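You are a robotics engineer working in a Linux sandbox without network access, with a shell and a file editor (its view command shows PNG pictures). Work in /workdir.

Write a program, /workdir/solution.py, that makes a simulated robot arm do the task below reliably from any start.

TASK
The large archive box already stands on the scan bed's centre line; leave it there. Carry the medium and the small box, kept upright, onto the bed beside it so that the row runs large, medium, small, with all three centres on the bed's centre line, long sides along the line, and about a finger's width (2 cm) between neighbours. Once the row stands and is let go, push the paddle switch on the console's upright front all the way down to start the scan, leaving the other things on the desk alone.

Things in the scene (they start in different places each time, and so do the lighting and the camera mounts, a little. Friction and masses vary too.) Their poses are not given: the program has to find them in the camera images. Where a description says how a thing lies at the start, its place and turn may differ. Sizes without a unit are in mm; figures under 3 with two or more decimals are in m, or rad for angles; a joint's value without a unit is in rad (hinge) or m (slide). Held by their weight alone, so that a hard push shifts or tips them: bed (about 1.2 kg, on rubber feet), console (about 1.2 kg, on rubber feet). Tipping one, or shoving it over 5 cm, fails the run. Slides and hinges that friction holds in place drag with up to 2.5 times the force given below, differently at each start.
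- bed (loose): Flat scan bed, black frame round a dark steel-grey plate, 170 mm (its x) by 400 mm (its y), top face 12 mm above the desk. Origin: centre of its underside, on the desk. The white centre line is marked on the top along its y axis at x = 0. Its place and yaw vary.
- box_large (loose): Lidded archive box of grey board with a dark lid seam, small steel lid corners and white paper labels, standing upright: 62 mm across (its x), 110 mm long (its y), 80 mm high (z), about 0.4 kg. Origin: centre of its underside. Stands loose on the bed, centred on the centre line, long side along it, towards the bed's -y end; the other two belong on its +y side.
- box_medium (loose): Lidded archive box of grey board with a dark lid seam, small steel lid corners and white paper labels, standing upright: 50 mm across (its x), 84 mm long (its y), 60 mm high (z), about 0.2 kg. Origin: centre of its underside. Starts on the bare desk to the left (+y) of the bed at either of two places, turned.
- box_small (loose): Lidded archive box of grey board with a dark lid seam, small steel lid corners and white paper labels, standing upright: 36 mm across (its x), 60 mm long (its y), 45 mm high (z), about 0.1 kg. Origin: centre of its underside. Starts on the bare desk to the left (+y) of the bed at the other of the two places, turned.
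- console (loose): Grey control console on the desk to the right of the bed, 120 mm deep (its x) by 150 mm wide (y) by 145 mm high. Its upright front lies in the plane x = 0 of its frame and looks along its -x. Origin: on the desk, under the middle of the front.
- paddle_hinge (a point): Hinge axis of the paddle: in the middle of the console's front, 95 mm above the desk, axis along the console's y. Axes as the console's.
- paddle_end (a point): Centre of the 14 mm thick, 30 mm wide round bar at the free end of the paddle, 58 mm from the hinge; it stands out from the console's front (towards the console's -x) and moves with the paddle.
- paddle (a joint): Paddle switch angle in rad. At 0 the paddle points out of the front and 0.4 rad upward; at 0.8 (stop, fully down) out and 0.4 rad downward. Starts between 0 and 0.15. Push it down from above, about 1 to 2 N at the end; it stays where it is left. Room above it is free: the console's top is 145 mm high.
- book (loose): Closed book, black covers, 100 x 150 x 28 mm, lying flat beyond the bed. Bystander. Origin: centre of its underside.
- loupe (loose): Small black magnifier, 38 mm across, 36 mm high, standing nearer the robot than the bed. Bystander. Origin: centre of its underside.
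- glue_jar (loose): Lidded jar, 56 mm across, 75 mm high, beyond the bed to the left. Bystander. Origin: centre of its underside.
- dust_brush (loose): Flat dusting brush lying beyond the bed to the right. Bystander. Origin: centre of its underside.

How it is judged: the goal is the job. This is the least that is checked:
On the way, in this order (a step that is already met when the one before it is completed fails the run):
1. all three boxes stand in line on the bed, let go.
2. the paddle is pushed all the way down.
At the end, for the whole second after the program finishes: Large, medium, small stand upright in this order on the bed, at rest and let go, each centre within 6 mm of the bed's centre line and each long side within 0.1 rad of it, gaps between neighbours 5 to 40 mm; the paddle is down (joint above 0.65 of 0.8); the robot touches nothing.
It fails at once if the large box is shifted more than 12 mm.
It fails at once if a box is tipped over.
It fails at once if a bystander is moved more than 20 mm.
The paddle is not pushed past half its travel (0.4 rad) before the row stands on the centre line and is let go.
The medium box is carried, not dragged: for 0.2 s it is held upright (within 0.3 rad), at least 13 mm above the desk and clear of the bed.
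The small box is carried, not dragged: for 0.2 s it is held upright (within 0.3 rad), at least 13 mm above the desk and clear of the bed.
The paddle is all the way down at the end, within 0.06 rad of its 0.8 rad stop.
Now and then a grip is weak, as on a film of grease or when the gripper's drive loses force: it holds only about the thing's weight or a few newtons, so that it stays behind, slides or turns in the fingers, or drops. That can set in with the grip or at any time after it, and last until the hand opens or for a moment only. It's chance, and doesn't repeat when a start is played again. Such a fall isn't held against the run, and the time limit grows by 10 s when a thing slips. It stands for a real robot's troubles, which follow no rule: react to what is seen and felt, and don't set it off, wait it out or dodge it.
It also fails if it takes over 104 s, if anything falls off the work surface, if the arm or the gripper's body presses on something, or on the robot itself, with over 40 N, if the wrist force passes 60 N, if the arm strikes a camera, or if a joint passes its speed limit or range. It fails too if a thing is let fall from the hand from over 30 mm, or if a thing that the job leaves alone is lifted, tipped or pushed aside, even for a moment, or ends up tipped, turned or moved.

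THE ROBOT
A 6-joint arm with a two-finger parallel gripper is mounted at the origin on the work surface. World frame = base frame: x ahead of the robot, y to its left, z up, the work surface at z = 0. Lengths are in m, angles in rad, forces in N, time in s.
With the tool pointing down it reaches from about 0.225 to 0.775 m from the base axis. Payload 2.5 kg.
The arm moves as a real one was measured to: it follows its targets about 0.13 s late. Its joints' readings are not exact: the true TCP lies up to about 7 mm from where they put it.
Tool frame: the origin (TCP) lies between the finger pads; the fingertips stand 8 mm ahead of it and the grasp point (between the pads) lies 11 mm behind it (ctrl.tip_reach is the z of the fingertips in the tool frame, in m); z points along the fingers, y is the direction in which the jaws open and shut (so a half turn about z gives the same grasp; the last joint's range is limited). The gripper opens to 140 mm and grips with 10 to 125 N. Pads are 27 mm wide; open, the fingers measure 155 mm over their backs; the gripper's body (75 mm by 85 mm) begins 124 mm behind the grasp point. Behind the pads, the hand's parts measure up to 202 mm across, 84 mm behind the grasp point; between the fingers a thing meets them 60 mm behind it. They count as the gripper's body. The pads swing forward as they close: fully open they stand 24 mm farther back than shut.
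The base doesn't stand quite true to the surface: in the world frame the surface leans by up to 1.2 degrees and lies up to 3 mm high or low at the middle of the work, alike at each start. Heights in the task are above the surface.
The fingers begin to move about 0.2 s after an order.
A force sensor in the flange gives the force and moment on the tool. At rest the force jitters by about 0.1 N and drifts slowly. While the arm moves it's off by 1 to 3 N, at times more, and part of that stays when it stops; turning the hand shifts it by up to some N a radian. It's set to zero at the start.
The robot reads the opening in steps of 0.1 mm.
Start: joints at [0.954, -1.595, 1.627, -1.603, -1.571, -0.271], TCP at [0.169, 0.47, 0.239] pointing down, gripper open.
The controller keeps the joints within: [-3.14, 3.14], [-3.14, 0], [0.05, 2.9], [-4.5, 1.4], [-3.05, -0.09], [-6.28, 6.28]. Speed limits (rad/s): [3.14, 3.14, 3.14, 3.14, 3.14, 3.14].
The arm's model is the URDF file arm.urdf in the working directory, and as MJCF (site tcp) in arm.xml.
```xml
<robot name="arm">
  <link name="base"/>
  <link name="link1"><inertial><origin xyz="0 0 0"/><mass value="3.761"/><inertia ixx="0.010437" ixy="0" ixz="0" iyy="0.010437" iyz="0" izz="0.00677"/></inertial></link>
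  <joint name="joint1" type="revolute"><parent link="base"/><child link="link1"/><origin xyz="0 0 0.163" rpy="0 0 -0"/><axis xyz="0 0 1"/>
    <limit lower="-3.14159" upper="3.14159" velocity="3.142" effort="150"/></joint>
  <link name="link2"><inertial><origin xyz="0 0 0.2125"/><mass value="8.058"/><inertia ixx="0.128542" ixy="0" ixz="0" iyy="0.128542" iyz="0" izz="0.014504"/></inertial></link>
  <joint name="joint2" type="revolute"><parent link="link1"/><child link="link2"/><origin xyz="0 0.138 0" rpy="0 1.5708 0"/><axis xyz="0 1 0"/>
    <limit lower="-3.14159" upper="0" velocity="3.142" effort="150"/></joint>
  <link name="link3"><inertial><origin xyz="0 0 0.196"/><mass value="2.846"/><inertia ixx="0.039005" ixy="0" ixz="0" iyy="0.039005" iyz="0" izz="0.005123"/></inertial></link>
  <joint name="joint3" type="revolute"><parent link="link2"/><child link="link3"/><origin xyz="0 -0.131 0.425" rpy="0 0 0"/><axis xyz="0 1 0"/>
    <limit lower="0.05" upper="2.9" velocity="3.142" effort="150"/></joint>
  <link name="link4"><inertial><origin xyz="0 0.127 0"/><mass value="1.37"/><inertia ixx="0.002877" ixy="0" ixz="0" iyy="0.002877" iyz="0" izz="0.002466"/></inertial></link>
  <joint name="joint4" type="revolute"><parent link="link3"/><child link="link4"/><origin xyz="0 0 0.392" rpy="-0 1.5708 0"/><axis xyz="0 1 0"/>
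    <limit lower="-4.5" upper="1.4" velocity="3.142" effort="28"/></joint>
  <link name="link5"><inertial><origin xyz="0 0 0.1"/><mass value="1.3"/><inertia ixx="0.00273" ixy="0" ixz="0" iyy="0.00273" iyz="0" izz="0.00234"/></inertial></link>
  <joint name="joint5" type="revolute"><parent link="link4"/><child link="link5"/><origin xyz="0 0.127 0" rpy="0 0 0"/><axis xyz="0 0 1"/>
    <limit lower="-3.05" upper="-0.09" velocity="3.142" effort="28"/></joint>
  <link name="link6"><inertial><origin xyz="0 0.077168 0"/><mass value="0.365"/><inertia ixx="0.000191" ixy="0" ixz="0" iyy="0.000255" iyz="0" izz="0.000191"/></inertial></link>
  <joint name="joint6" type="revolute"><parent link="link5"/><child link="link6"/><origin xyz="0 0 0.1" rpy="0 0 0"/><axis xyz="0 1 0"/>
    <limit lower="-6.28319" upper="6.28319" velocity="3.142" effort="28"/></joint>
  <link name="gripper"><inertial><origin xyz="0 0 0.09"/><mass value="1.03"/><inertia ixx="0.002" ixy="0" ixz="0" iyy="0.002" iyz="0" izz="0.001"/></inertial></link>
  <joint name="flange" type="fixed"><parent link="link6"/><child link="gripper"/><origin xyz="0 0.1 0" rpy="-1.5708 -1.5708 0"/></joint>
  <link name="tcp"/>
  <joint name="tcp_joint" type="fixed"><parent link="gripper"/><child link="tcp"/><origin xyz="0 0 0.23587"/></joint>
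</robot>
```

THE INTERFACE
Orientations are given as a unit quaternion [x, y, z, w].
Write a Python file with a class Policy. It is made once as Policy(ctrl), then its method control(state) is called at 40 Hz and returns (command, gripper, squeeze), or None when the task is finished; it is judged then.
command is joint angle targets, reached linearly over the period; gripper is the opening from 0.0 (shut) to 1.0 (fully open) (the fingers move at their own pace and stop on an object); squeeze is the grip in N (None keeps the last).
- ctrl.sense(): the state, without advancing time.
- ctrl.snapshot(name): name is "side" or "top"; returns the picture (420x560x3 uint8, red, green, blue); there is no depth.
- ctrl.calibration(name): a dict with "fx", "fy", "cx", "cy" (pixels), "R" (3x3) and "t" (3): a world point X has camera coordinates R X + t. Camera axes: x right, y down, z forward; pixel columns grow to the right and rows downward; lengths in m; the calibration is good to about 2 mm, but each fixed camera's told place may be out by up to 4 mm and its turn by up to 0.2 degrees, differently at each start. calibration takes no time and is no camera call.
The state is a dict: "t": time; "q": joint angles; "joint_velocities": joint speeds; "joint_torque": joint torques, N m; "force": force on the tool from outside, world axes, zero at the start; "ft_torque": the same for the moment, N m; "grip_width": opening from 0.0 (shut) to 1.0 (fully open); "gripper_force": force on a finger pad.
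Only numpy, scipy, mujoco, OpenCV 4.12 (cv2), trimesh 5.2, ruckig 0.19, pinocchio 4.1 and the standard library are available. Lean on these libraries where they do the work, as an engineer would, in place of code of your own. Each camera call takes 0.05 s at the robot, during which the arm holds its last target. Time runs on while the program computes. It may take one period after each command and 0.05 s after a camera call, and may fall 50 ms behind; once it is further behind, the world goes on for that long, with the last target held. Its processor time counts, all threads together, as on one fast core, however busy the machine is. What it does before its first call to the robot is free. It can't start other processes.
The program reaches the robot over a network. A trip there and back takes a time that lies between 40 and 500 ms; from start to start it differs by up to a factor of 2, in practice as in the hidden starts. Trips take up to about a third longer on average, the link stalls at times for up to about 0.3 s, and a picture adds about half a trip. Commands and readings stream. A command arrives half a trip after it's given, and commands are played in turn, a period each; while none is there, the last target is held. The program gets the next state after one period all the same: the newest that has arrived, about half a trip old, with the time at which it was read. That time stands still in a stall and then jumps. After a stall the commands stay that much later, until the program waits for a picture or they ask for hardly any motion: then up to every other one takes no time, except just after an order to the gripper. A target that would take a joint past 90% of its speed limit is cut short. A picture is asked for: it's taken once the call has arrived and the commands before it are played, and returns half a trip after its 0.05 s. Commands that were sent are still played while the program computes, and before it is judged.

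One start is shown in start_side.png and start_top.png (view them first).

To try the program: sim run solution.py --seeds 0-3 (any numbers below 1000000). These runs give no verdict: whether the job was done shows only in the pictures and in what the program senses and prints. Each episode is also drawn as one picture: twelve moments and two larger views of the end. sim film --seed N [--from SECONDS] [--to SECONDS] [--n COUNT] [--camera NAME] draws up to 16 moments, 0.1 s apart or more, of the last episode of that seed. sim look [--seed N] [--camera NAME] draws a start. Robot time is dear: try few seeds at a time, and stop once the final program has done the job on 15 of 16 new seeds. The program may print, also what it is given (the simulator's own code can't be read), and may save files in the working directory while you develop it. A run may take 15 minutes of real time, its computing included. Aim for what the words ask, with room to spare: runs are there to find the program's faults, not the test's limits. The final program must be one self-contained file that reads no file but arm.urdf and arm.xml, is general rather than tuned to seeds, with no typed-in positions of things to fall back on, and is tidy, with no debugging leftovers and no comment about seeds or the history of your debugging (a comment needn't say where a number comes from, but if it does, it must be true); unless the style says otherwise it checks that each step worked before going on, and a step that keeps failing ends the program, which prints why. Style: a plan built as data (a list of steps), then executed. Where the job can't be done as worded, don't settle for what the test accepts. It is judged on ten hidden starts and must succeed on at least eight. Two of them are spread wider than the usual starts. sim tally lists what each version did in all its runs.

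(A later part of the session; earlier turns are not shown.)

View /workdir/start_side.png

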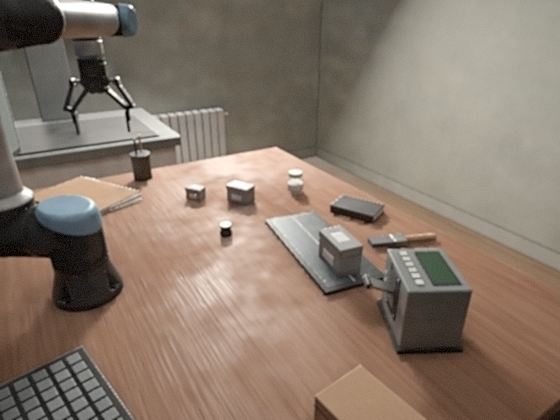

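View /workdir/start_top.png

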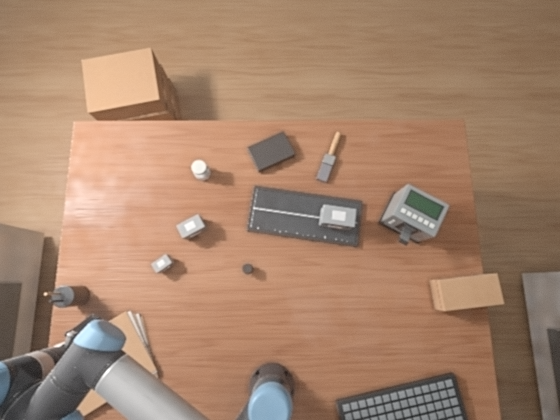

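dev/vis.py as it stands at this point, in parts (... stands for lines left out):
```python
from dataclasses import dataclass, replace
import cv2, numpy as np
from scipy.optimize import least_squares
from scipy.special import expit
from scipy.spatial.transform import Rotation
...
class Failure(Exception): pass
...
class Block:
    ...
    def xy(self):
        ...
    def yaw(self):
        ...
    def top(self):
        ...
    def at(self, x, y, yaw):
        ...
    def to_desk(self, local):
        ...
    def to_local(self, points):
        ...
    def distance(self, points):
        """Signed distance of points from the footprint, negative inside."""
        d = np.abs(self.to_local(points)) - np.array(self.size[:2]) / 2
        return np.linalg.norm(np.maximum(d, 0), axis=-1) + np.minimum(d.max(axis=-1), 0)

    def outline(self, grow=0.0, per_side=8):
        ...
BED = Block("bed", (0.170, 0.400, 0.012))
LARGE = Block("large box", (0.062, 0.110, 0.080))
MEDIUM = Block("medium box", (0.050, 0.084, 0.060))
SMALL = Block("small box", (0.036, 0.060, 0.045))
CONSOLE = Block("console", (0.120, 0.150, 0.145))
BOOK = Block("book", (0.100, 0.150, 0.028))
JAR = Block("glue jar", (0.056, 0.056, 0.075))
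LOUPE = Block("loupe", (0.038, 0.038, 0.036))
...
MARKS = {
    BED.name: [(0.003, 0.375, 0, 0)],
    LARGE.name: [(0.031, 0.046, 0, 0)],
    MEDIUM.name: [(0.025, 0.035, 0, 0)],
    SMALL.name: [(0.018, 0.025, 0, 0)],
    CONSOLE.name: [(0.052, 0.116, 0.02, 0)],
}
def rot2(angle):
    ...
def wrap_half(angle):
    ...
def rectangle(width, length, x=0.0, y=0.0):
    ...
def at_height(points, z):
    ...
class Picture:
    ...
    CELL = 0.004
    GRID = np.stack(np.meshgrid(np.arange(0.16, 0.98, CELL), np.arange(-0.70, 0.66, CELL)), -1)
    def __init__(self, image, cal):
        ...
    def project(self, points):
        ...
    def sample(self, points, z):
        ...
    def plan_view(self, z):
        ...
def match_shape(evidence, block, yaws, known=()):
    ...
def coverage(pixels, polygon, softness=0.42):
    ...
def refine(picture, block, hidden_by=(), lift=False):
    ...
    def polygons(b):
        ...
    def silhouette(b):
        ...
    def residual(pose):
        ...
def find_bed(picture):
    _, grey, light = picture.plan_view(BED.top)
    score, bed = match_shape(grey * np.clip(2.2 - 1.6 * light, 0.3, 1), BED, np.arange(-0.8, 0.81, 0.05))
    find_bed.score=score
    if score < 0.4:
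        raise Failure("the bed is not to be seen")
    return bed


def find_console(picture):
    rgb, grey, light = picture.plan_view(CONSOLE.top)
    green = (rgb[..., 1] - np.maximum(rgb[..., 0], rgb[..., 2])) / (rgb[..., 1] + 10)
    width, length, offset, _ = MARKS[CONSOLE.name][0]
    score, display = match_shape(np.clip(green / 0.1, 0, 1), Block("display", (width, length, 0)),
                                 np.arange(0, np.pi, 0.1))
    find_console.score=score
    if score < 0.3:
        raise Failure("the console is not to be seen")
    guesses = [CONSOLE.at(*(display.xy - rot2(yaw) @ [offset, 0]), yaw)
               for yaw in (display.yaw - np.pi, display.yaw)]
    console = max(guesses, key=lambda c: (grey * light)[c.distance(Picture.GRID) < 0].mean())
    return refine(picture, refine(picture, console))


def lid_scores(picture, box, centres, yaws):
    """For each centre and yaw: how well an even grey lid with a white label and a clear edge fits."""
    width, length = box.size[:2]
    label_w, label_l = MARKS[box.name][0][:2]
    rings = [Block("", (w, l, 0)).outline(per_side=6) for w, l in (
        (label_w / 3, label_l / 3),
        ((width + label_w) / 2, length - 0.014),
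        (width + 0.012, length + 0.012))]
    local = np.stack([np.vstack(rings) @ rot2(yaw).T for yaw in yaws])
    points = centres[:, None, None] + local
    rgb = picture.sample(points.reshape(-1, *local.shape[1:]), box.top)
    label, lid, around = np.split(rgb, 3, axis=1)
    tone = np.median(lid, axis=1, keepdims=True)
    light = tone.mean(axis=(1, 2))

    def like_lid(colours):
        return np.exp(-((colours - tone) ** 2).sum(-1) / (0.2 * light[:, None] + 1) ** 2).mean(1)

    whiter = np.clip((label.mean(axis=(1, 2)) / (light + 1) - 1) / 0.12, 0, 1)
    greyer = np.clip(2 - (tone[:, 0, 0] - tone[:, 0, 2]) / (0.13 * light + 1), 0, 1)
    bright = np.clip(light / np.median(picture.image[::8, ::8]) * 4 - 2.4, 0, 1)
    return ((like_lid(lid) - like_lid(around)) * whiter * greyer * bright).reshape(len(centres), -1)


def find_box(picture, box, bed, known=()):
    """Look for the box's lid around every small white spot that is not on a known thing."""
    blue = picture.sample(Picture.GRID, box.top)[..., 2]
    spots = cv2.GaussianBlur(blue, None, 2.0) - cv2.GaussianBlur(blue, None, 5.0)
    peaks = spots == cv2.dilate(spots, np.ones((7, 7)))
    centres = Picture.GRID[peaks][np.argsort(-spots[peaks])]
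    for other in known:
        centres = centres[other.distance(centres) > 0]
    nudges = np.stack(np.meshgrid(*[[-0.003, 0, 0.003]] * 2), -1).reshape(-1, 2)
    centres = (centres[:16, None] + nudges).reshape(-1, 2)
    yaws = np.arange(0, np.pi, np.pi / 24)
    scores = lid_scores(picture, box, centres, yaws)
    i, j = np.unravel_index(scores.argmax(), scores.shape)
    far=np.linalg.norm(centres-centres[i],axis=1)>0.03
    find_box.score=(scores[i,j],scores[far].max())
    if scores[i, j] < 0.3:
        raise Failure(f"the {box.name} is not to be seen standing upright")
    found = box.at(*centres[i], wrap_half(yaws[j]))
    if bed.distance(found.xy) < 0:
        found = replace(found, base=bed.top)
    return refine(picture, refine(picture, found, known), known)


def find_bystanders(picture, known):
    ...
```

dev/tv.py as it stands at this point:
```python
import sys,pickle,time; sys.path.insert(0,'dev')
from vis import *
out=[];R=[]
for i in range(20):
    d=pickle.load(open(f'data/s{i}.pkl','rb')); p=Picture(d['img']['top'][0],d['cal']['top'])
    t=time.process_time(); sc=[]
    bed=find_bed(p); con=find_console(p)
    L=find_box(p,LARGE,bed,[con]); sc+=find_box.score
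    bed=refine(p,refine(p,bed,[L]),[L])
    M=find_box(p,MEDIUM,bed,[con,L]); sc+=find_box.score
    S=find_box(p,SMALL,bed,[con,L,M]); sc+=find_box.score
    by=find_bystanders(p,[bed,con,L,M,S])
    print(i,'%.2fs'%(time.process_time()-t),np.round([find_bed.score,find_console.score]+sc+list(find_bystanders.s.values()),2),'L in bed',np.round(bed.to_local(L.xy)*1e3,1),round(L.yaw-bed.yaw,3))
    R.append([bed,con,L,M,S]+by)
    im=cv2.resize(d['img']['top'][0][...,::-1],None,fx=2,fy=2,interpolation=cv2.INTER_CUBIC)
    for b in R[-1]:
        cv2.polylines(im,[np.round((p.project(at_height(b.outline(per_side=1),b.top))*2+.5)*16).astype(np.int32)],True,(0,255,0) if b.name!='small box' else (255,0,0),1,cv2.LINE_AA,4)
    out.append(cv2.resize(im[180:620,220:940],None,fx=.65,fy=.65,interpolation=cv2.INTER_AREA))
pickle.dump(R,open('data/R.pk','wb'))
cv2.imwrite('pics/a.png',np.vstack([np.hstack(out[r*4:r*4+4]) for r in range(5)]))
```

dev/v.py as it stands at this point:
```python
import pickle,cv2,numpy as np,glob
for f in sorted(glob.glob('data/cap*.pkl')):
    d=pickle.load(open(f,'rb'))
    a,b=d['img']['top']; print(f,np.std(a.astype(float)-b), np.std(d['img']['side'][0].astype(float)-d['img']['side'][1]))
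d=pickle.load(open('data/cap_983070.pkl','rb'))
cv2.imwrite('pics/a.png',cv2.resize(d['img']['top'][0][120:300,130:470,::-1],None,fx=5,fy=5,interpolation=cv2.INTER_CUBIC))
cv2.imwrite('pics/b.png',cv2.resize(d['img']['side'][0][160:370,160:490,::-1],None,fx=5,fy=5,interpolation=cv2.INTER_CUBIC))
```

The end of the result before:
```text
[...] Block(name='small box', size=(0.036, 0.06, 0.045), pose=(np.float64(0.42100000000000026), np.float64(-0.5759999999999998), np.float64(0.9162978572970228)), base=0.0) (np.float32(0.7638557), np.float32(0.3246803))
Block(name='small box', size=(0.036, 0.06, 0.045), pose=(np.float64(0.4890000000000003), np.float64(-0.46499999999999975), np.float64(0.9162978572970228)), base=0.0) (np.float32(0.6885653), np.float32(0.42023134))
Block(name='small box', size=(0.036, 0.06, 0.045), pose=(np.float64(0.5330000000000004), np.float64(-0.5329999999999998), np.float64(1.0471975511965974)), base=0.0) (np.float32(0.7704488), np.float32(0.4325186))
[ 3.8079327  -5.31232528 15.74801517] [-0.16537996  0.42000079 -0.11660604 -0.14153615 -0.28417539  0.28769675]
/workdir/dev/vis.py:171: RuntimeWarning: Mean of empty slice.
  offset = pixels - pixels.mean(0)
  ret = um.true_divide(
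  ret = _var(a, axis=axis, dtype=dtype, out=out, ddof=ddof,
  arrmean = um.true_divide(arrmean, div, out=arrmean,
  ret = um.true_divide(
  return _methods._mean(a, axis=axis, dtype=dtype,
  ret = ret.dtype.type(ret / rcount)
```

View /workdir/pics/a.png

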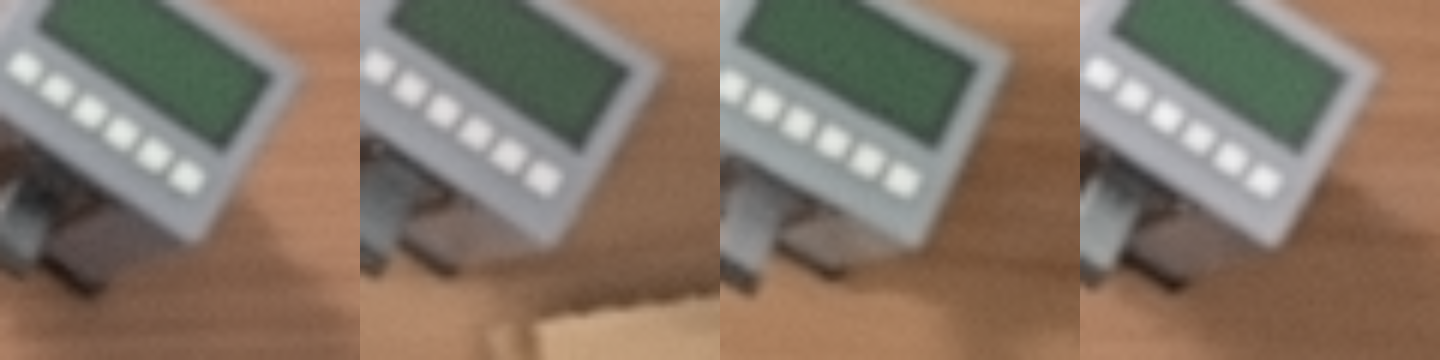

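```bash
cd /workdir; cat > solution.py <<'E'
"""Stand the medium and the small box in a row beside the large one, then push the paddle.

Things are found in the top camera's picture by fitting their known shapes.  After every
set-down the row is measured against the bed's centre line in one picture, so that the errors
of camera and arm drop out, and a box that is off is taken up and set down again.

Positions are in the desk frame: the world frame, leaned so that z is the height above the desk.
A hand pose is (x, y, z, yaw): the place of the shut fingertips and the direction of the jaws.
"""
from dataclasses import dataclass, replace
from functools import partial
from typing import Callable

import cv2
import mujoco
import numpy as np
from ruckig import InputParameter, Ruckig, Trajectory
from scipy.optimize import least_squares
from scipy.spatial.transform import Rotation
from scipy.special import expit

cv2.setNumThreads(1)

# The work cell: the desk's plane in the world, and how far the arm's readings lie from the cameras'.
DESK_R = Rotation.from_rotvec([0.0155, 0.0053, 0.0]).as_matrix()
DESK_P = np.array([0.0, 0.0, 0.0017])
ARM_OFFSET = np.array([0.0, 0.0, 0.0048])

PERIOD = 0.025
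REACH = (0.25, 0.77)
STROKE = 0.140
PAD_WIDTH = 0.027
FINGER_THICKNESS = 0.012

GAP = 0.020
SQUEEZE = 15.0
GRIP_DEPTH = 0.032      # fingertips below the lid
HOVER = 0.13            # fingertip height that clears everything but the console
CONTACT_FORCE = 4.0
BUMP_FORCE = 8.0

PADDLE_HINGE_HEIGHT = 0.095
PADDLE_LENGTH = 0.058
PADDLE_BAR_RADIUS = 0.007
PADDLE_SWING = 0.4      # either side of level


class Failure(Exception):
    """A step did not work; the message says why."""


# ---------------------------------------------------------------- geometry

def rot2(angle):
    c, s = np.cos(angle), np.sin(angle)
    return np.array([[c, -s], [s, c]])


def wrap_half(angle):
    """The angle nearest to zero that is the same up to half turns."""
    return (angle + np.pi / 2) % np.pi - np.pi / 2


def rectangle(width, length, x=0.0, y=0.0):
    return np.array([[-1, -1], [1, -1], [1, 1], [-1, 1]]) * [width / 2, length / 2] + [x, y]


def at_height(points, z):
    return np.concatenate([points, np.full(points.shape[:-1] + (1,), z)], axis=-1)


@dataclass(frozen=True)
class Block:
    """An upright cuboid, with a rectangle (width, length, x offset) marked on its top."""
    name: str
    size: tuple
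    mark: tuple = ()
    pose: tuple = (0.0, 0.0, 0.0)   # x, y and yaw of its centre
    base: float = 0.0               # height of its underside

    @property
    def xy(self):
        return np.array(self.pose[:2])

    @property
    def yaw(self):
        return self.pose[2]

    @property
    def top(self):
        return self.base + self.size[2]

    def at(self, x, y, yaw):
        return replace(self, pose=(x, y, yaw))

    def grown(self, width, length):
        return replace(self, size=(self.size[0] + width, self.size[1] + length, self.size[2]))

    def to_desk(self, local):
        return np.asarray(local) @ rot2(self.yaw).T + self.xy

    def to_local(self, points):
        return (points - self.xy) @ rot2(self.yaw)

    def distance(self, points):
        """Signed distance of points from the footprint, negative inside."""
        x, y = np.moveaxis(np.abs(self.to_local(points)) - np.array(self.size[:2]) / 2, -1, 0)
        return np.hypot(np.maximum(x, 0), np.maximum(y, 0)) + np.minimum(np.maximum(x, y), 0)

    def outline(self, per_side=8):
        corners = rectangle(*self.size[:2])
        points = np.linspace(corners, np.roll(corners, -1, 0), per_side, endpoint=False)
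        return self.to_desk(points.reshape(-1, 2))


BED = Block("bed", (0.170, 0.400, 0.012), mark=(0.003, 0.376, 0))
LARGE = Block("large box", (0.062, 0.110, 0.080), mark=(0.031, 0.046, 0))
MEDIUM = Block("medium box", (0.050, 0.084, 0.060), mark=(0.025, 0.035, 0))
SMALL = Block("small box", (0.036, 0.060, 0.045), mark=(0.018, 0.025, 0))
CONSOLE = Block("console", (0.120, 0.150, 0.145), mark=(0.052, 0.116, 0.020))
BOOK = Block("book", (0.100, 0.150, 0.028))
JAR = Block("glue jar", (0.056, 0.056, 0.075))
LOUPE = Block("loupe", (0.038, 0.038, 0.036))


# ---------------------------------------------------------------- vision

CELL = 0.004
GRID = np.stack(np.meshgrid(np.arange(0.16, 0.98, CELL), np.arange(-0.72, 0.66, CELL)), -1)


class Picture:
    """A camera picture together with its calibration."""

    def __init__(self, image, calibration):
        self.image = image.astype(np.float32)
        self.focal = np.array([calibration["fx"], calibration["fy"]])
        self.centre = np.array([calibration["cx"], calibration["cy"]])
        self.rotation = calibration["R"] @ DESK_R
        self.shift = calibration["R"] @ DESK_P + calibration["t"]
        self.eye = -self.rotation.T @ self.shift

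    def project(self, points):
        p = points @ self.rotation.T + self.shift
        return p[..., :2] / p[..., 2:] * self.focal + self.centre

    def sample(self, layer, points, z):
        """Values of an image layer at a 2-D array of (x, y) points at height z."""
        pixels = self.project(at_height(points, z)).astype(np.float32)
        return cv2.remap(layer, pixels, None, cv2.INTER_LINEAR, borderMode=cv2.BORDER_REPLICATE)

    def unhidden(self, blocks):
        """A layer that is 0 on and just around the blocks, and 1 elsewhere."""
        layer = np.ones(self.image.shape[:2], np.float32)
        for block in blocks:
            ring = block.outline(per_side=1)
            corners = self.project(np.vstack([at_height(ring, block.base), at_height(ring, block.top)]))
            cv2.fillConvexPoly(layer, cv2.convexHull(np.round(corners).astype(np.int32)), 0)
        return cv2.erode(layer, np.ones((5, 5)))

    def plan_view(self, z):
        """Maps over GRID at height z: colour, greyness (0 on wood) and brightness (1 on wood)."""
        rgb = self.sample(self.image, GRID, z)
        red, green, blue = np.moveaxis(rgb, -1, 0)
        light = red + green + blue
        warmth = (red - blue) / (light + 30)
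        grey = np.clip(1.6 - 2 * warmth / np.median(warmth[::4, ::4]), 0, 1)
        return (red, green, blue), grey, light / np.median(light[::4, ::4])


def match_shape(evidence, block, yaws):
    """Score and pose of the block where a map over GRID is high inside it and low around it."""
    rim = 0.012
    n = int((np.hypot(*block.size[:2]) / 2 + rim) / CELL) + 1
    cells = np.stack(np.meshgrid(*[np.arange(-n, n + 1) * CELL] * 2), -1)
    matches = []
    for yaw in yaws:
        d = block.at(0, 0, yaw).distance(cells)
        inside, around = d < 0, (d >= 0) & (d < rim)
        kernel = inside / inside.sum() - 0.7 * around / around.sum()
        score = cv2.filter2D(evidence.astype(np.float32), -1, kernel.astype(np.float32))
        cell = np.unravel_index(score.argmax(), score.shape)
        matches.append((score[cell], block.at(*GRID[cell], yaw)))
    return max(matches, key=lambda match: match[0])


def coverage(pixels, quad):
    """How much of each pixel a quadrilateral covers in the slightly blurred picture."""
    edges = np.roll(quad, -1, 0) - quad
    normals = edges[:, ::-1] * [1, -1] / np.linalg.norm(edges, axis=1, keepdims=True)
    normals *= np.sign(((quad.mean(0) - quad) * normals).sum(1))[:, None]
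    a, b, c, d = expit((normals @ pixels.T - (quad * normals).sum(1)[:, None]) / 0.42)
    return np.maximum(a + c - 1, 0) * np.maximum(b + d - 1, 0)


def refine(picture, block, hidden_by=(), rounds=2):
    """Sub-pixel pose: draw the block's faces and mark in their best colours, compare with the picture."""
    towards_eye = block.to_local(picture.eye[:2]) @ np.array([[0, 1, 0, -1], [-1, 0, 1, 0]])
    sides = [(i, (i + 1) % 4) for i in range(4) if towards_eye[i] > block.size[(i + 1) % 2] / 2 + 0.02]

    def quads(pose):
        b = block.at(*pose)
        foot, lid = (at_height(b.outline(per_side=1), z) for z in (b.base, b.top))
        mark = at_height(b.to_desk(rectangle(*b.mark)), b.top)
        return picture.project(np.array([[foot[i], foot[j], lid[j], lid[i]] for i, j in sides] + [lid, mark]))

    near_edges = np.zeros(picture.image.shape[:2], np.uint8)
    cv2.polylines(near_edges, np.round(quads(block.pose)).astype(np.int32), True, 1, 6)
    rows, cols = np.nonzero(near_edges * picture.unhidden(hidden_by))
    if len(rows) < 100:
        raise Failure(f"the {block.name} is hidden")
    pixels, colours = np.column_stack([cols, rows]).astype(float), picture.image[rows, cols]

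    # The block's shading may vary linearly, the background's from sector to sector.
    spread = (pixels - pixels.mean(0)) / pixels.std(0)
    bearing = np.arctan2(spread[:, 1], spread[:, 0])[:, None] - np.arange(12) * np.pi / 6
    sectors = np.maximum(1 - np.abs((bearing + np.pi) % (2 * np.pi) - np.pi) / (np.pi / 6), 0)

    def residual(pose):
        cover = np.column_stack([coverage(pixels, quad) for quad in quads(pose)])
        body = cover[:, :-1].sum(1, keepdims=True)
        basis = np.hstack([cover, body * spread, (1 - body) * sectors])
        gram = basis.T @ basis + 1e-3 * np.eye(basis.shape[1])
        return (basis @ np.linalg.solve(gram, basis.T @ colours) - colours).ravel()

    fit = least_squares(residual, block.pose, x_scale=[0.003, 0.003, 0.004 / block.size[1]],
                        loss="soft_l1", f_scale=10.0, ftol=1e-4, max_nfev=15)
    block = block.at(*fit.x)
    return block if rounds == 1 else refine(picture, block, hidden_by, rounds - 1)


def find_bed(picture):
    """Rough pose of the bed: a large dark grey rectangle."""
    _, grey, light = picture.plan_view(BED.top)
    score, bed = match_shape(grey * np.clip(2.2 - 1.6 * light, 0.3, 1), BED, np.arange(-0.8, 0.81, 0.05))
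    if score < 0.4:
        raise Failure("the bed is not to be seen")
    return bed


def find_console(picture):
    """The console, by its green display, which lies towards the back of its top."""
    (red, green, blue), grey, light = picture.plan_view(CONSOLE.top)
    greenness = np.clip(10 * (green - np.maximum(red, blue)) / (green + 10), 0, 1)
    width, length, offset = CONSOLE.mark
    score, display = match_shape(greenness, Block("display", (width, length, 0)), np.arange(0, np.pi, 0.1))
    if score < 0.3:
        raise Failure("the console is not to be seen")
    guesses = [CONSOLE.at(*(display.xy - rot2(yaw) @ [offset, 0]), yaw)
               for yaw in (display.yaw - np.pi, display.yaw)]
    return refine(picture, max(guesses, key=lambda c: (grey * light)[c.distance(GRID) < 0].mean()))


def lid_scores(picture, box, centres, yaws):
    """For each centre and yaw: how well an even grey lid with a white label and a clear edge fits."""
    (width, length, _), (label_width, label_length, _) = box.size, box.mark
    ring_sizes = [(label_width / 3, label_length / 3),
                  ((width + label_width) / 2, length - 0.014),
                  (width + 0.012, length + 0.012)]
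    rings = np.vstack([Block("ring", (*size, 0)).outline(per_side=6) for size in ring_sizes])
    points = centres[:, None, None] + np.stack([rings @ rot2(yaw).T for yaw in yaws])
    colours = picture.sample(picture.image, points.reshape(-1, *rings.shape), box.top)
    label, lid, around = np.split(colours, 3, axis=1)
    tone = np.median(lid, axis=1)
    light = tone.mean(axis=1) + 1

    def like_lid(ring):
        return np.exp(-((ring - tone[:, None]) ** 2).sum(-1) / (0.2 * light[:, None]) ** 2).mean(1)

    labelled = np.clip((label.mean(axis=(1, 2)) / light - 1) / 0.12, 0, 1)
    grey = np.clip(2 - (tone[:, 0] - tone[:, 2]) / (0.13 * light), 0, 1)
    bright = np.clip(4 * light / np.median(picture.image[::8, ::8]) - 2.4, 0, 1)
    return ((like_lid(lid) - like_lid(around)) * labelled * grey * bright).reshape(len(centres), -1)


def find_box(picture, box, bed, known):
    """Look for the box's lid around every small white spot that is not on a known thing."""
    blue = picture.sample(picture.image, GRID, box.top)[..., 2]
    spots = cv2.GaussianBlur(blue, None, 2.0) - cv2.GaussianBlur(blue, None, 5.0)
    spots *= picture.sample(picture.unhidden(known), GRID, box.top)
    peaks = spots == cv2.dilate(spots, np.ones((7, 7)))
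    nudges = np.stack(np.meshgrid(*[[-0.003, 0, 0.003]] * 2), -1).reshape(-1, 2)
    centres = (GRID[peaks][np.argsort(-spots[peaks])][:20, None] + nudges).reshape(-1, 2)
    yaws = np.arange(-12, 12) * np.pi / 24
    scores = lid_scores(picture, box, centres, yaws)
    i, j = np.unravel_index(scores.argmax(), scores.shape)
    if scores[i, j] < 0.45:
        raise Failure(f"the {box.name} is not to be seen standing upright")
    base = bed.top if bed.distance(centres[i]) < 0 else 0.0
    return refine(picture, replace(box.at(*centres[i], yaws[j]), base=base), known)


def find_bystanders(picture, known):
    """The bystanders that are high enough to be in the way of the fingers or of a carried box."""
    found = []
    for thing, yaws in ((BOOK, np.arange(0, np.pi, 0.2)), (LOUPE, [0.0]), (JAR, [0.0])):
        _, grey, light = picture.plan_view(thing.top)
        tone = np.clip(2.5 * (light - 1.1 if thing is JAR else 1 - light), 0, 1)
        free = picture.sample(picture.unhidden(known + found), GRID, thing.top)
        score, block = match_shape(grey * tone * free, thing, yaws)
        if score > 0.15:
            found.append(block)
    return found


# ---------------------------------------------------------------- grasps and routes

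@dataclass(frozen=True)
class Grasp:
    """A grip across a box."""
    along: float    # shift from the box's centre along its length
    opening: float  # of the jaws on the way down
    height: float   # of the fingertips above the desk


def plan_grasp(box, bed, obstacles):
    """The grip with the most room, both between fingers and box and between fingers and other things."""
    def fingers(along, margin):
        x = box.size[0] / 2 + margin + FINGER_THICKNESS / 2
        finger = Block("finger", (FINGER_THICKNESS, PAD_WIDTH, 0))
        return np.vstack([finger.at(*box.to_desk([side, along]), box.yaw).outline() for side in (-x, x)])

    def merit(option):
        along, margin = option
        room = min(margin, *(thing.distance(fingers(along, margin)).min() for thing in obstacles))
        return room - 0.3 * abs(along)

    along, margin = max(((a, m) for a in (0.0, -0.012, 0.012) for m in (0.020, 0.016, 0.012, 0.009)), key=merit)
    if merit((along, margin)) < 0.002:
        raise Failure(f"there is no room for the fingers beside the {box.name}")
    height = box.top - GRIP_DEPTH
    if bed.distance(fingers(along, margin)).min() < 0.012:
        height = max(height, bed.top + 0.008)
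    return Grasp(along, box.size[0] + 2 * margin, height)


def plan_route(box, target, obstacles):
    """Poses (x, y, yaw) on the shortest way round the obstacles with at most one bend, or None."""
    load = box.grown(2 * FINGER_THICKNESS, 0)
    start, end = np.array(box.pose), np.array(target.pose)

    def room(poses):
        points = np.vstack([load.at(*pose).outline() for pose in poses])
        return np.array([thing.distance(points).min() for thing in obstacles])

    needed = np.minimum(room([start, end]), 0.035) - 0.004
    if np.all(room(np.linspace(start, end, 30)) > needed):
        return [end]
    bends = GRID[::8, ::8].reshape(-1, 2)
    radius = np.linalg.norm(bends, axis=1)
    bends = bends[(radius > REACH[0] + 0.03) & (radius < REACH[1] - 0.02)]
    length = np.linalg.norm(bends - box.xy, axis=1) + np.linalg.norm(bends - target.xy, axis=1)
    for xy in bends[np.argsort(length)[:120]]:
        for yaw in (target.yaw, box.yaw):
            bend = np.array([*xy, yaw])
            if np.all(room([bend]) > needed) and np.all(
                    room(np.linspace([start, bend], [bend, end], 16).reshape(-1, 3)) > needed):
                return [bend, end]
    return None


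# ---------------------------------------------------------------- motion

def profile(start, end, speed, acceleration):
    """Points, one a period, of a jerk-limited move from rest to rest."""
    n = len(start)
    task, trajectory = InputParameter(n), Trajectory(n)
    task.current_position, task.target_position = list(start), list(end)
    task.max_velocity, task.max_acceleration = [speed] * n, [acceleration] * n
    task.max_jerk = [8 * acceleration] * n
    Ruckig(n).calculate(task, trajectory)
    for k in range(1, int(trajectory.duration / PERIOD) + 2):
        yield np.array(trajectory.at_time(min(k * PERIOD, trajectory.duration))[0])


class Robot:
    """Arm and gripper.  Motions are generators that yield once per control period."""

    def __init__(self, ctrl):
        self.model = mujoco.MjModel.from_xml_path("arm.xml")
        self.data = mujoco.MjData(self.model)
        self.tip_reach = ctrl.tip_reach
        self.offset = ARM_OFFSET.copy()
        self.state = ctrl.sense()
        self.home = np.array(self.state["q"])
        self.q = self.home.copy()
        self.opening = STROKE

    @property
    def width(self):
        return self.state["grip_width"] * STROKE

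    @property
    def push(self):
        """Upward force on the hand."""
        return self.state["force"][2]

    def tool(self, q):
        """World position of the shut fingertips and the tool's orientation."""
        self.data.qpos[:] = q
        mujoco.mj_kinematics(self.model, self.data)
        site = self.data.site("tcp")
        rotation = site.xmat.reshape(3, 3).copy()
        return site.xpos + self.tip_reach * rotation[:, 2], rotation

    def pose(self, q):
        tip, rotation = self.tool(q)
        jaws = DESK_R.T @ rotation[:, 1]
        return np.append(DESK_R.T @ (tip - DESK_P) - self.offset, np.arctan2(jaws[1], jaws[0]))

    def solve(self, pose):
        """Joint angles, near the present ones, that put the downward-pointing hand at the pose."""
        c, s = np.cos(pose[3]), np.sin(pose[3])
        goal_rotation = DESK_R @ np.array([[-s, c, 0], [c, s, 0], [0, 0, -1]])
        goal = DESK_R @ (pose[:3] + self.offset) + DESK_P
        q, jacobian = self.q.copy(), np.zeros((6, 6))
        q[0] += np.arctan2(goal[1], goal[0]) - np.arctan2(*self.tool(q)[0][1::-1])
        for _ in range(60):
            tip, rotation = self.tool(q)
            error = np.append(goal - tip, Rotation.from_matrix(goal_rotation @ rotation.T).as_rotvec())
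            if np.abs(error).max() < 1e-5:
                if np.all((q > self.model.jnt_range[:, 0]) & (q < self.model.jnt_range[:, 1])):
                    return q
                break
            mujoco.mj_comPos(self.model, self.data)
            mujoco.mj_jac(self.model, self.data, jacobian[:3], jacobian[3:], tip, self.model.body("gripper").id)
            step = np.linalg.solve(jacobian, error)
            q += step * min(1.0, 0.3 / np.abs(step).max())
        raise Failure(f"{np.round(pose[:3], 3)} is out of reach")

    def wait(self, seconds, until=lambda: False):
        """Hold still for the given time on the robot's clock, or until the condition holds."""
        end = self.state["t"] + seconds
        while self.state["t"] < end and not until():
            yield

    def settle(self):
        yield from self.wait(1.5, until=lambda: np.abs(self.state["q"] - self.q).max() < 0.001)

    def mean_push(self, periods=6):
        readings = []
        for _ in range(periods):
            readings.append(self.push)
            yield
        return np.mean(readings)

    def swing(self, q):
        for self.q in profile(self.q, q, speed=1.6, acceleration=3.5):
            yield

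    def travel(self, xy, z, yaw):
        """Swing to a pose in free space, with the half turn of the jaws that turns the wrist least."""
        x, y, _, present = self.pose(self.q)
        carried = present + np.arctan2(xy[1], xy[0]) - np.arctan2(y, x)
        yield from self.swing(self.solve(np.array([*xy, z, carried + wrap_half(yaw - carried)])))

    def line(self, goal, speed, stop=lambda: False):
        """Move straight to a pose; returns whether the stop condition ended the move early."""
        start = self.pose(self.q)
        change = np.append(goal[:3] - start[:3], wrap_half(goal[3] - start[3]))
        length = max(np.linalg.norm(change[:3]), 0.15 * abs(change[3]), 1e-6)
        for done, in profile([0.0], [length], speed, acceleration=0.8):
            if stop():
                return True
            self.q = self.solve(start + change * done / length)
            yield
        return False

    def vertical(self, z, speed, stop=lambda: False):
        goal = self.pose(self.q)
        goal[2] = z
        return (yield from self.line(goal, speed, stop))

    def feel_down(self, z, speed, limit, abort=lambda: False):
        """Go down to z, or until the push on the hand stays above the limit at rest; returns the latter."""
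        while (yield from self.vertical(z, speed, stop=lambda: self.push > limit or abort())):
            if abort():
                break
            if (yield from self.mean_push()) > limit - 1.0:
                return True
        return False

    def retire(self):
        """Rise straight up and go back to the start pose, out of the camera's way."""
        yield from self.vertical(max(HOVER, self.pose(self.q)[2]), speed=0.3)
        yield from self.swing(self.home)


# ---------------------------------------------------------------- the job

@dataclass(frozen=True)
class Step:
    name: str
    action: Callable    # a generator function; raises Failure if it goes wrong
    done: Callable      # whether what the step is for holds, by the latest look
    tries: int


class Job:
    """What is known of the scene, and the actions and checks that the plan is made of."""

    def __init__(self, ctrl, robot):
        self.ctrl, self.robot = ctrl, robot
        self.bed = self.console = None
        self.bystanders = []
        self.boxes = {}         # from the latest look; empty once they may have moved
        self.accepted = set()
        self.paddle_down = False

    def plan(self):
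        return [
            Step("look at the desk", self.look, lambda: bool(self.boxes), tries=8),
            Step("stand the medium box beside the large one", partial(self.move_box, MEDIUM, LARGE),
                 partial(self.in_row, MEDIUM, LARGE), tries=6),
            Step("stand the small box beside the medium one", partial(self.move_box, SMALL, MEDIUM),
                 partial(self.in_row, SMALL, MEDIUM), tries=6),
            Step("push the paddle down", self.push_paddle, lambda: self.paddle_down, tries=3),
        ]

    def look(self):
        """Measure the bed and the boxes; the first time also the console and the bystanders."""
        self.boxes = {}
        yield from self.robot.retire()
        picture = Picture(self.ctrl.snapshot("top"), self.ctrl.calibration("top"))
        bed, console = self.bed or find_bed(picture), self.console or find_console(picture)
        known = [console.grown(2 * PADDLE_LENGTH, 0.01)]
        for box in (LARGE, MEDIUM, SMALL):
            known.append(find_box(picture, box, bed, known))
        boxes = known[1:]
        bed = refine(picture, bed, hidden_by=[console] + boxes)
        if abs(bed.to_local(boxes[0].xy)[0]) > 0.006:
            raise Failure("the large box is not seen on the bed's centre line")
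        if self.bed is None:
            self.bystanders = find_bystanders(picture, known + [bed])
        self.bed, self.console = bed, console
        self.boxes = {box.name: box for box in boxes}

    def target(self, kind, neighbour):
        """Where a box belongs: on the centre line, a gap beyond its neighbour."""
        y = self.bed.to_local(self.boxes[neighbour.name].xy)[1] + (neighbour.size[1] + kind.size[1]) / 2 + GAP
        return replace(kind.at(*self.bed.to_desk([0.0, y]), self.bed.yaw), base=self.bed.top)

    def misplacement(self, kind, neighbour):
        """How far a box is off its place: across the line, along it, and in yaw."""
        box, target = self.boxes[kind.name], self.target(kind, neighbour)
        return np.append(target.to_local(box.xy), wrap_half(box.yaw - target.yaw))

    def in_row(self, kind, neighbour):
        """Whether the box is in its place; one that has passed before is allowed the measuring noise."""
        tolerance = np.array([0.0025, 0.005, 0.05]) * (1.4 if kind.name in self.accepted else 1.0)
        passed = bool(np.all(np.abs(self.misplacement(kind, neighbour)) < tolerance))
        if passed:
            self.accepted.add(kind.name)
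        return passed

    def move_box(self, kind, neighbour):
        """Take a box from wherever it stands to its place, then look at the result."""
        robot, box, target = self.robot, self.boxes[kind.name], self.target(kind, neighbour)
        box = box.at(*box.xy, target.yaw + wrap_half(box.yaw - target.yaw))
        obstacles = [b for b in self.boxes.values() if b.name != kind.name] + self.bystanders + [self.console]
        grasp = plan_grasp(box, self.bed, obstacles)
        route = plan_route(box, target, obstacles)

        # Fingertip heights.  On a long carry they pass above a box that has slipped out of them.
        wholly_on_bed = self.bed.distance(box.outline()).max() < 0
        hang = grasp.height - (self.bed.top if wholly_on_bed else 0.0)
        if route is None:
            route, carry = [np.array(target.pose)], LARGE.size[2] + self.bed.top + hang + 0.01
        elif wholly_on_bed:
            carry = grasp.height + 0.008
        else:
            carry = target.top + 0.010

        self.boxes = {}
        self.accepted.discard(kind.name)
        try:
            yield from self.grip(box, grasp)
            yield from robot.vertical(carry, speed=0.15)
            for pose in route:
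                xy = kind.at(*pose).to_desk([0.0, grasp.along])
                yield from robot.line(np.array([*xy, carry, pose[2]]), speed=0.2)
            yield from self.set_down(target, self.bed.top + hang)
        finally_placeholder

        yield from self.look()
        across, along, turn = self.misplacement(kind, neighbour)
        print(f"  off by {across * 1000:.1f} mm across, {along * 1000:.1f} mm along, {turn:.3f} rad")
        # The jaws centre the box, so what it is off across the line is the arm's error against the camera.
        if abs(across) < 0.015 and abs(turn) < 0.1:
            robot.offset[:2] -= rot2(target.yaw) @ [across, 0.0]

    def grip(self, box, grasp):
        robot = self.robot
        robot.opening = grasp.opening
        yield from robot.travel(box.to_desk([0.0, grasp.along]), HOVER, box.yaw)
        yield from robot.vertical(box.top + 0.012, speed=0.25)
        if (yield from robot.feel_down(grasp.height, 0.08, robot.push + BUMP_FORCE)):
            raise Failure(f"the fingers met something on the way down to the {box.name}")
        yield from robot.settle()
        robot.opening = 0.0
        yield from robot.wait(2.0, until=lambda: robot.width < box.size[0] + 0.004)
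        yield from robot.wait(0.3)
        if abs(robot.width - box.size[0]) > 0.005:
            width = robot.width
            yield from self.release(grasp.opening)
            raise Failure(f"the jaws shut to {width * 1000:.0f} mm, which is not the {box.name}'s width")

    def set_down(self, target, landing):
        """Lower the held box until it is felt on the bed, expected at fingertip height `landing`."""
        robot = self.robot

        def lost():
            return robot.width < target.size[0] - 0.008

        yield from robot.settle()
        rest = yield from robot.mean_push()
        # Creep past the height of the lid too: had the box just dropped, the shut fingers would hit it there.
        stages = [(target.top + 0.004, 0.04), (target.top - 0.002, 0.005),
                  (landing + 0.003, 0.035), (max(landing - 0.008, target.base + 0.005), 0.005)]
        for z, speed in stages:
            if z < robot.pose(robot.q)[2]:
                touched = yield from robot.feel_down(z, speed, rest + CONTACT_FORCE, abort=lost)
                if lost():
                    raise Failure(f"the {target.name} slipped out of the fingers")
                if touched:
                    break
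        yield from self.release(target.size[0] + 0.03)

    def release(self, opening):
        robot = self.robot
        robot.opening = opening
        yield from robot.wait(3.0, until=lambda: robot.width > opening - 0.01)
        if robot.width < opening - 0.01:
            raise Failure("the jaws do not open")

    def push_paddle(self):
        """Push the paddle's bar down with the shut fingers until its stop is felt."""
        robot, console = self.robot, self.console
        swing = PADDLE_LENGTH * np.sin(PADDLE_SWING)
        level = PADDLE_HINGE_HEIGHT + PADDLE_BAR_RADIUS
        raised, lowered = level + swing, level - swing
        self.boxes = {}
        robot.opening = 0.0
        yield from robot.travel(console.to_desk([-console.size[0] / 2 - PADDLE_LENGTH, 0.0]),
                                console.top + 0.05, console.yaw + np.pi / 2)
        yield from robot.vertical(raised + 0.012, speed=0.15)
        yield from robot.settle()
        rest = yield from robot.mean_push()
        stopped = yield from robot.feel_down(lowered + 0.009, 0.025, rest + BUMP_FORCE)
        if not stopped:
            drag = np.clip((yield from robot.mean_push()), rest, rest + 6.0)
            stopped = yield from robot.feel_down(lowered - 0.010, 0.0025, drag + CONTACT_FORCE)
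        height = robot.pose(robot.state["q"])[2]
        yield from robot.vertical(console.top + 0.05, speed=0.2)
        if not stopped:
            raise Failure("the paddle's stop was not felt")
        if height > lowered + 0.010:
            raise Failure("the hand was stopped before the paddle was down")
        print(f"  stop felt {(height - lowered) * 1000:.1f} mm above the height expected")
        self.paddle_down = True


class Policy:
    def __init__(self, ctrl):
        self.robot = Robot(ctrl)
        self.run = self.execute(Job(ctrl, self.robot).plan())

    def execute(self, plan):
        """Keep doing the first step whose result does not hold, until all hold or one is out of tries."""
        tries = {step.name: 0 for step in plan}
        reasons = {}
        while step := next((step for step in plan if not step.done()), None):
            if tries[step.name] == step.tries:
                print(f"Giving up: could not {step.name}: {reasons[step.name]}.")
                yield from self.robot.retire()
                return
            tries[step.name] += 1
            print(f"{self.robot.state['t']:5.1f} s: {step.name}")
            try:
                yield from step.action()
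                reasons[step.name] = "its result does not pass the check"
            except Failure as failure:
                reasons[step.name] = str(failure)
                print(f"  {failure}")
        yield from self.robot.settle()
        print("Done: the row stands and the paddle is down.")

    def control(self, state):
        self.robot.state = state
        try:
            next(self.run)
        except StopIteration:
            return None
        return self.robot.q, self.robot.opening / STROKE, SQUEEZE
E
python - <<'E'
s=open('solution.py').read()
a=s.index("        try:\n            yield from self.grip"); b=s.index("        finally_placeholder\n")
body=''.join(l[4:]+'\n' for l in s[a:b].split('\n')[1:-1])
s=s[:a]+body+s[b+len("        finally_placeholder\n"):]
open('solution.py','w').write(s)
E
cat > dev/tv.py <<'E'
import sys,pickle,time; sys.path.insert(0,'.')
from solution import *
class C:
    tip_reach=.008
    def __init__(s,d): s.d=d
    def sense(s): return dict(t=0,q=np.array([0.954, -1.595, 1.627, -1.603, -1.571, -0.271]))
    def snapshot(s,n): return s.d['img'][n][0]
    def calibration(s,n): return s.d['cal'][n]
out=[]
for i in range(20):
    d=pickle.load(open(f'data/s{i}.pkl','rb')); p=Picture(d['img']['top'][0],d['cal']['top']); c=C(d); j=Job(c,Robot(c))
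    t=time.process_time(); list(j.look()); t1=time.process_time()-t; b0=j.bed
    t=time.process_time(); list(j.look()); t2=time.process_time()-t
    L=j.boxes[LARGE.name]; txt=''
    im=cv2.resize(d['img']['top'][0][...,::-1],None,fx=2,fy=2,interpolation=cv2.INTER_CUBIC)
    def poly(P,z,col,cl=True): cv2.polylines(im,[np.round((p.project(at_height(np.array(P),z))*2+.5)*16).astype(np.int32)],cl,col,1,cv2.LINE_AA,4)
    for b in [j.bed,j.console,*j.boxes.values(),*j.bystanders]: poly(b.outline(1),b.top,(0,255,0))
    for k,n in((MEDIUM,LARGE),(SMALL,MEDIUM)):
        box=j.boxes[k.name]; tg=j.target(k,n); box=box.at(*box.xy, tg.yaw + wrap_half(box.yaw - tg.yaw))
        ob=[b for b in j.boxes.values() if b.name!=k.name]+j.bystanders+[j.console]
        t=time.process_time(); g=plan_grasp(box,j.bed,ob); r=plan_route(box,tg,ob)
        txt+=' | %.3f %.3f %.3f %s %.2fs'%(g.along,g.opening,g.height,r and len(r),time.process_time()-t)
        if r: poly([box.xy]+[x[:2] for x in r],.03,(255,0,0),False)
        j.boxes[k.name]=tg
    print(i,'%.2f %.2f'%(t1,t2),np.round(j.bed.to_local(L.xy)*1e3,1),round(L.yaw-j.bed.yaw,3),len(j.bystanders),txt)
    out.append(cv2.resize(im[180:620,220:940],None,fx=.65,fy=.65,interpolation=cv2.INTER_AREA))
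cv2.imwrite('pics/a.png',np.vstack([np.hstack(out[r*4:r*4+4]) for r in range(5)]))
E
OMP_NUM_THREADS=1 python dev/tv.py
```

View /workdir/pics/a.png

```text
0 2.47 0.40 [  0.9 -88.8] 0.005 3  | 0.000 0.090 0.028 2 0.03s | 0.000 0.076 0.013 1 0.02s
1 2.26 0.40 [   1.1 -120.5] 0.004 3  | 0.000 0.090 0.028 2 0.07s | 0.000 0.076 0.013 1 0.02s
2 2.31 0.41 [  1.  -95.4] -0.001 3  | 0.000 0.090 0.028 1 0.02s | 0.000 0.076 0.013 1 0.02s
3 2.27 0.39 [   1.7 -109.5] -0.004 3  | 0.000 0.090 0.028 2 0.20s | 0.000 0.076 0.013 1 0.02s
4 2.29 0.40 [   1.1 -110.8] 0.005 3  | 0.000 0.090 0.028 1 0.02s | 0.000 0.076 0.013 1 0.02s
5 2.39 0.44 [   1.3 -111.3] 0.004 3  | 0.000 0.090 0.028 1 0.02s | 0.000 0.076 0.013 1 0.02s
6 2.28 0.49 [   0.3 -100.2] 0.002 3  | 0.000 0.090 0.028 2 0.40s | 0.000 0.076 0.013 1 0.02s
7 2.41 0.42 [  1.1 -90.3] 0.008 3  | 0.000 0.090 0.028 1 0.02s | 0.000 0.076 0.013 1 0.02s
8 2.28 0.40 [  1.  -95.7] -0.001 3  | 0.000 0.090 0.028 2 0.13s | 0.000 0.076 0.013 1 0.02s
9 2.47 0.36 [  1.1 -95.9] -0.003 3  | 0.000 0.090 0.028 1 0.02s | 0.000 0.076 0.013 1 0.02s
10 2.40 0.40 [   0.8 -122.7] 0.003 3  | 0.000 0.090 0.028 1 0.02s | 0.000 0.076 0.013 1 0.02s
11 2.33 0.37 [  0.9 -87.1] -0.0 3  | 0.000 0.090 0.028 1 0.02s | 0.000 0.076 0.013 1 0.02s
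12 2.44 0.41 [   0.7 -119.7] 0.002 3  | 0.000 0.090 0.028 1 0.02s | 0.000 0.076 0.013 1 0.02s
13 2.38 0.42 [  0.6 -87. ] -0.002 3  | 0.000 0.090 0.028 1 0.02s | 0.000 0.076 0.013 1 0.02s
14 2.44 0.41 [  1.4 -99.5] 0.003 3  | 0.000 0.090 0.028 2 0.15s | 0.000 0.076 0.013 1 0.02s
15 2.40 0.46 [   0.8 -121.2] 0.005 3  | 0.000 0.090 0.028 1 0.02s | 0.000 0.076 0.013 1 0.02s
16 2.38 0.43 [   0.9 -126.7] 0.003 3  | 0.000 0.090 0.028 2 0.19s | 0.000 0.076 0.013 1 0.02s
17 2.43 0.39 [   1.3 -111.7] 0.006 3  | 0.000 0.090 0.028 1 0.02s | 0.000 0.076 0.013 1 0.02s
18 2.38 0.44 [   0.8 -101.1] 0.004 3  | 0.000 0.090 0.028 1 0.02s | 0.000 0.076 0.013 1 0.02s
19 2.40 0.43 [  1.1 -96.5] 0.002 3  | 0.000 0.090 0.028 2 0.19s | 0.000 0.076 0.013 1 0.02s
```

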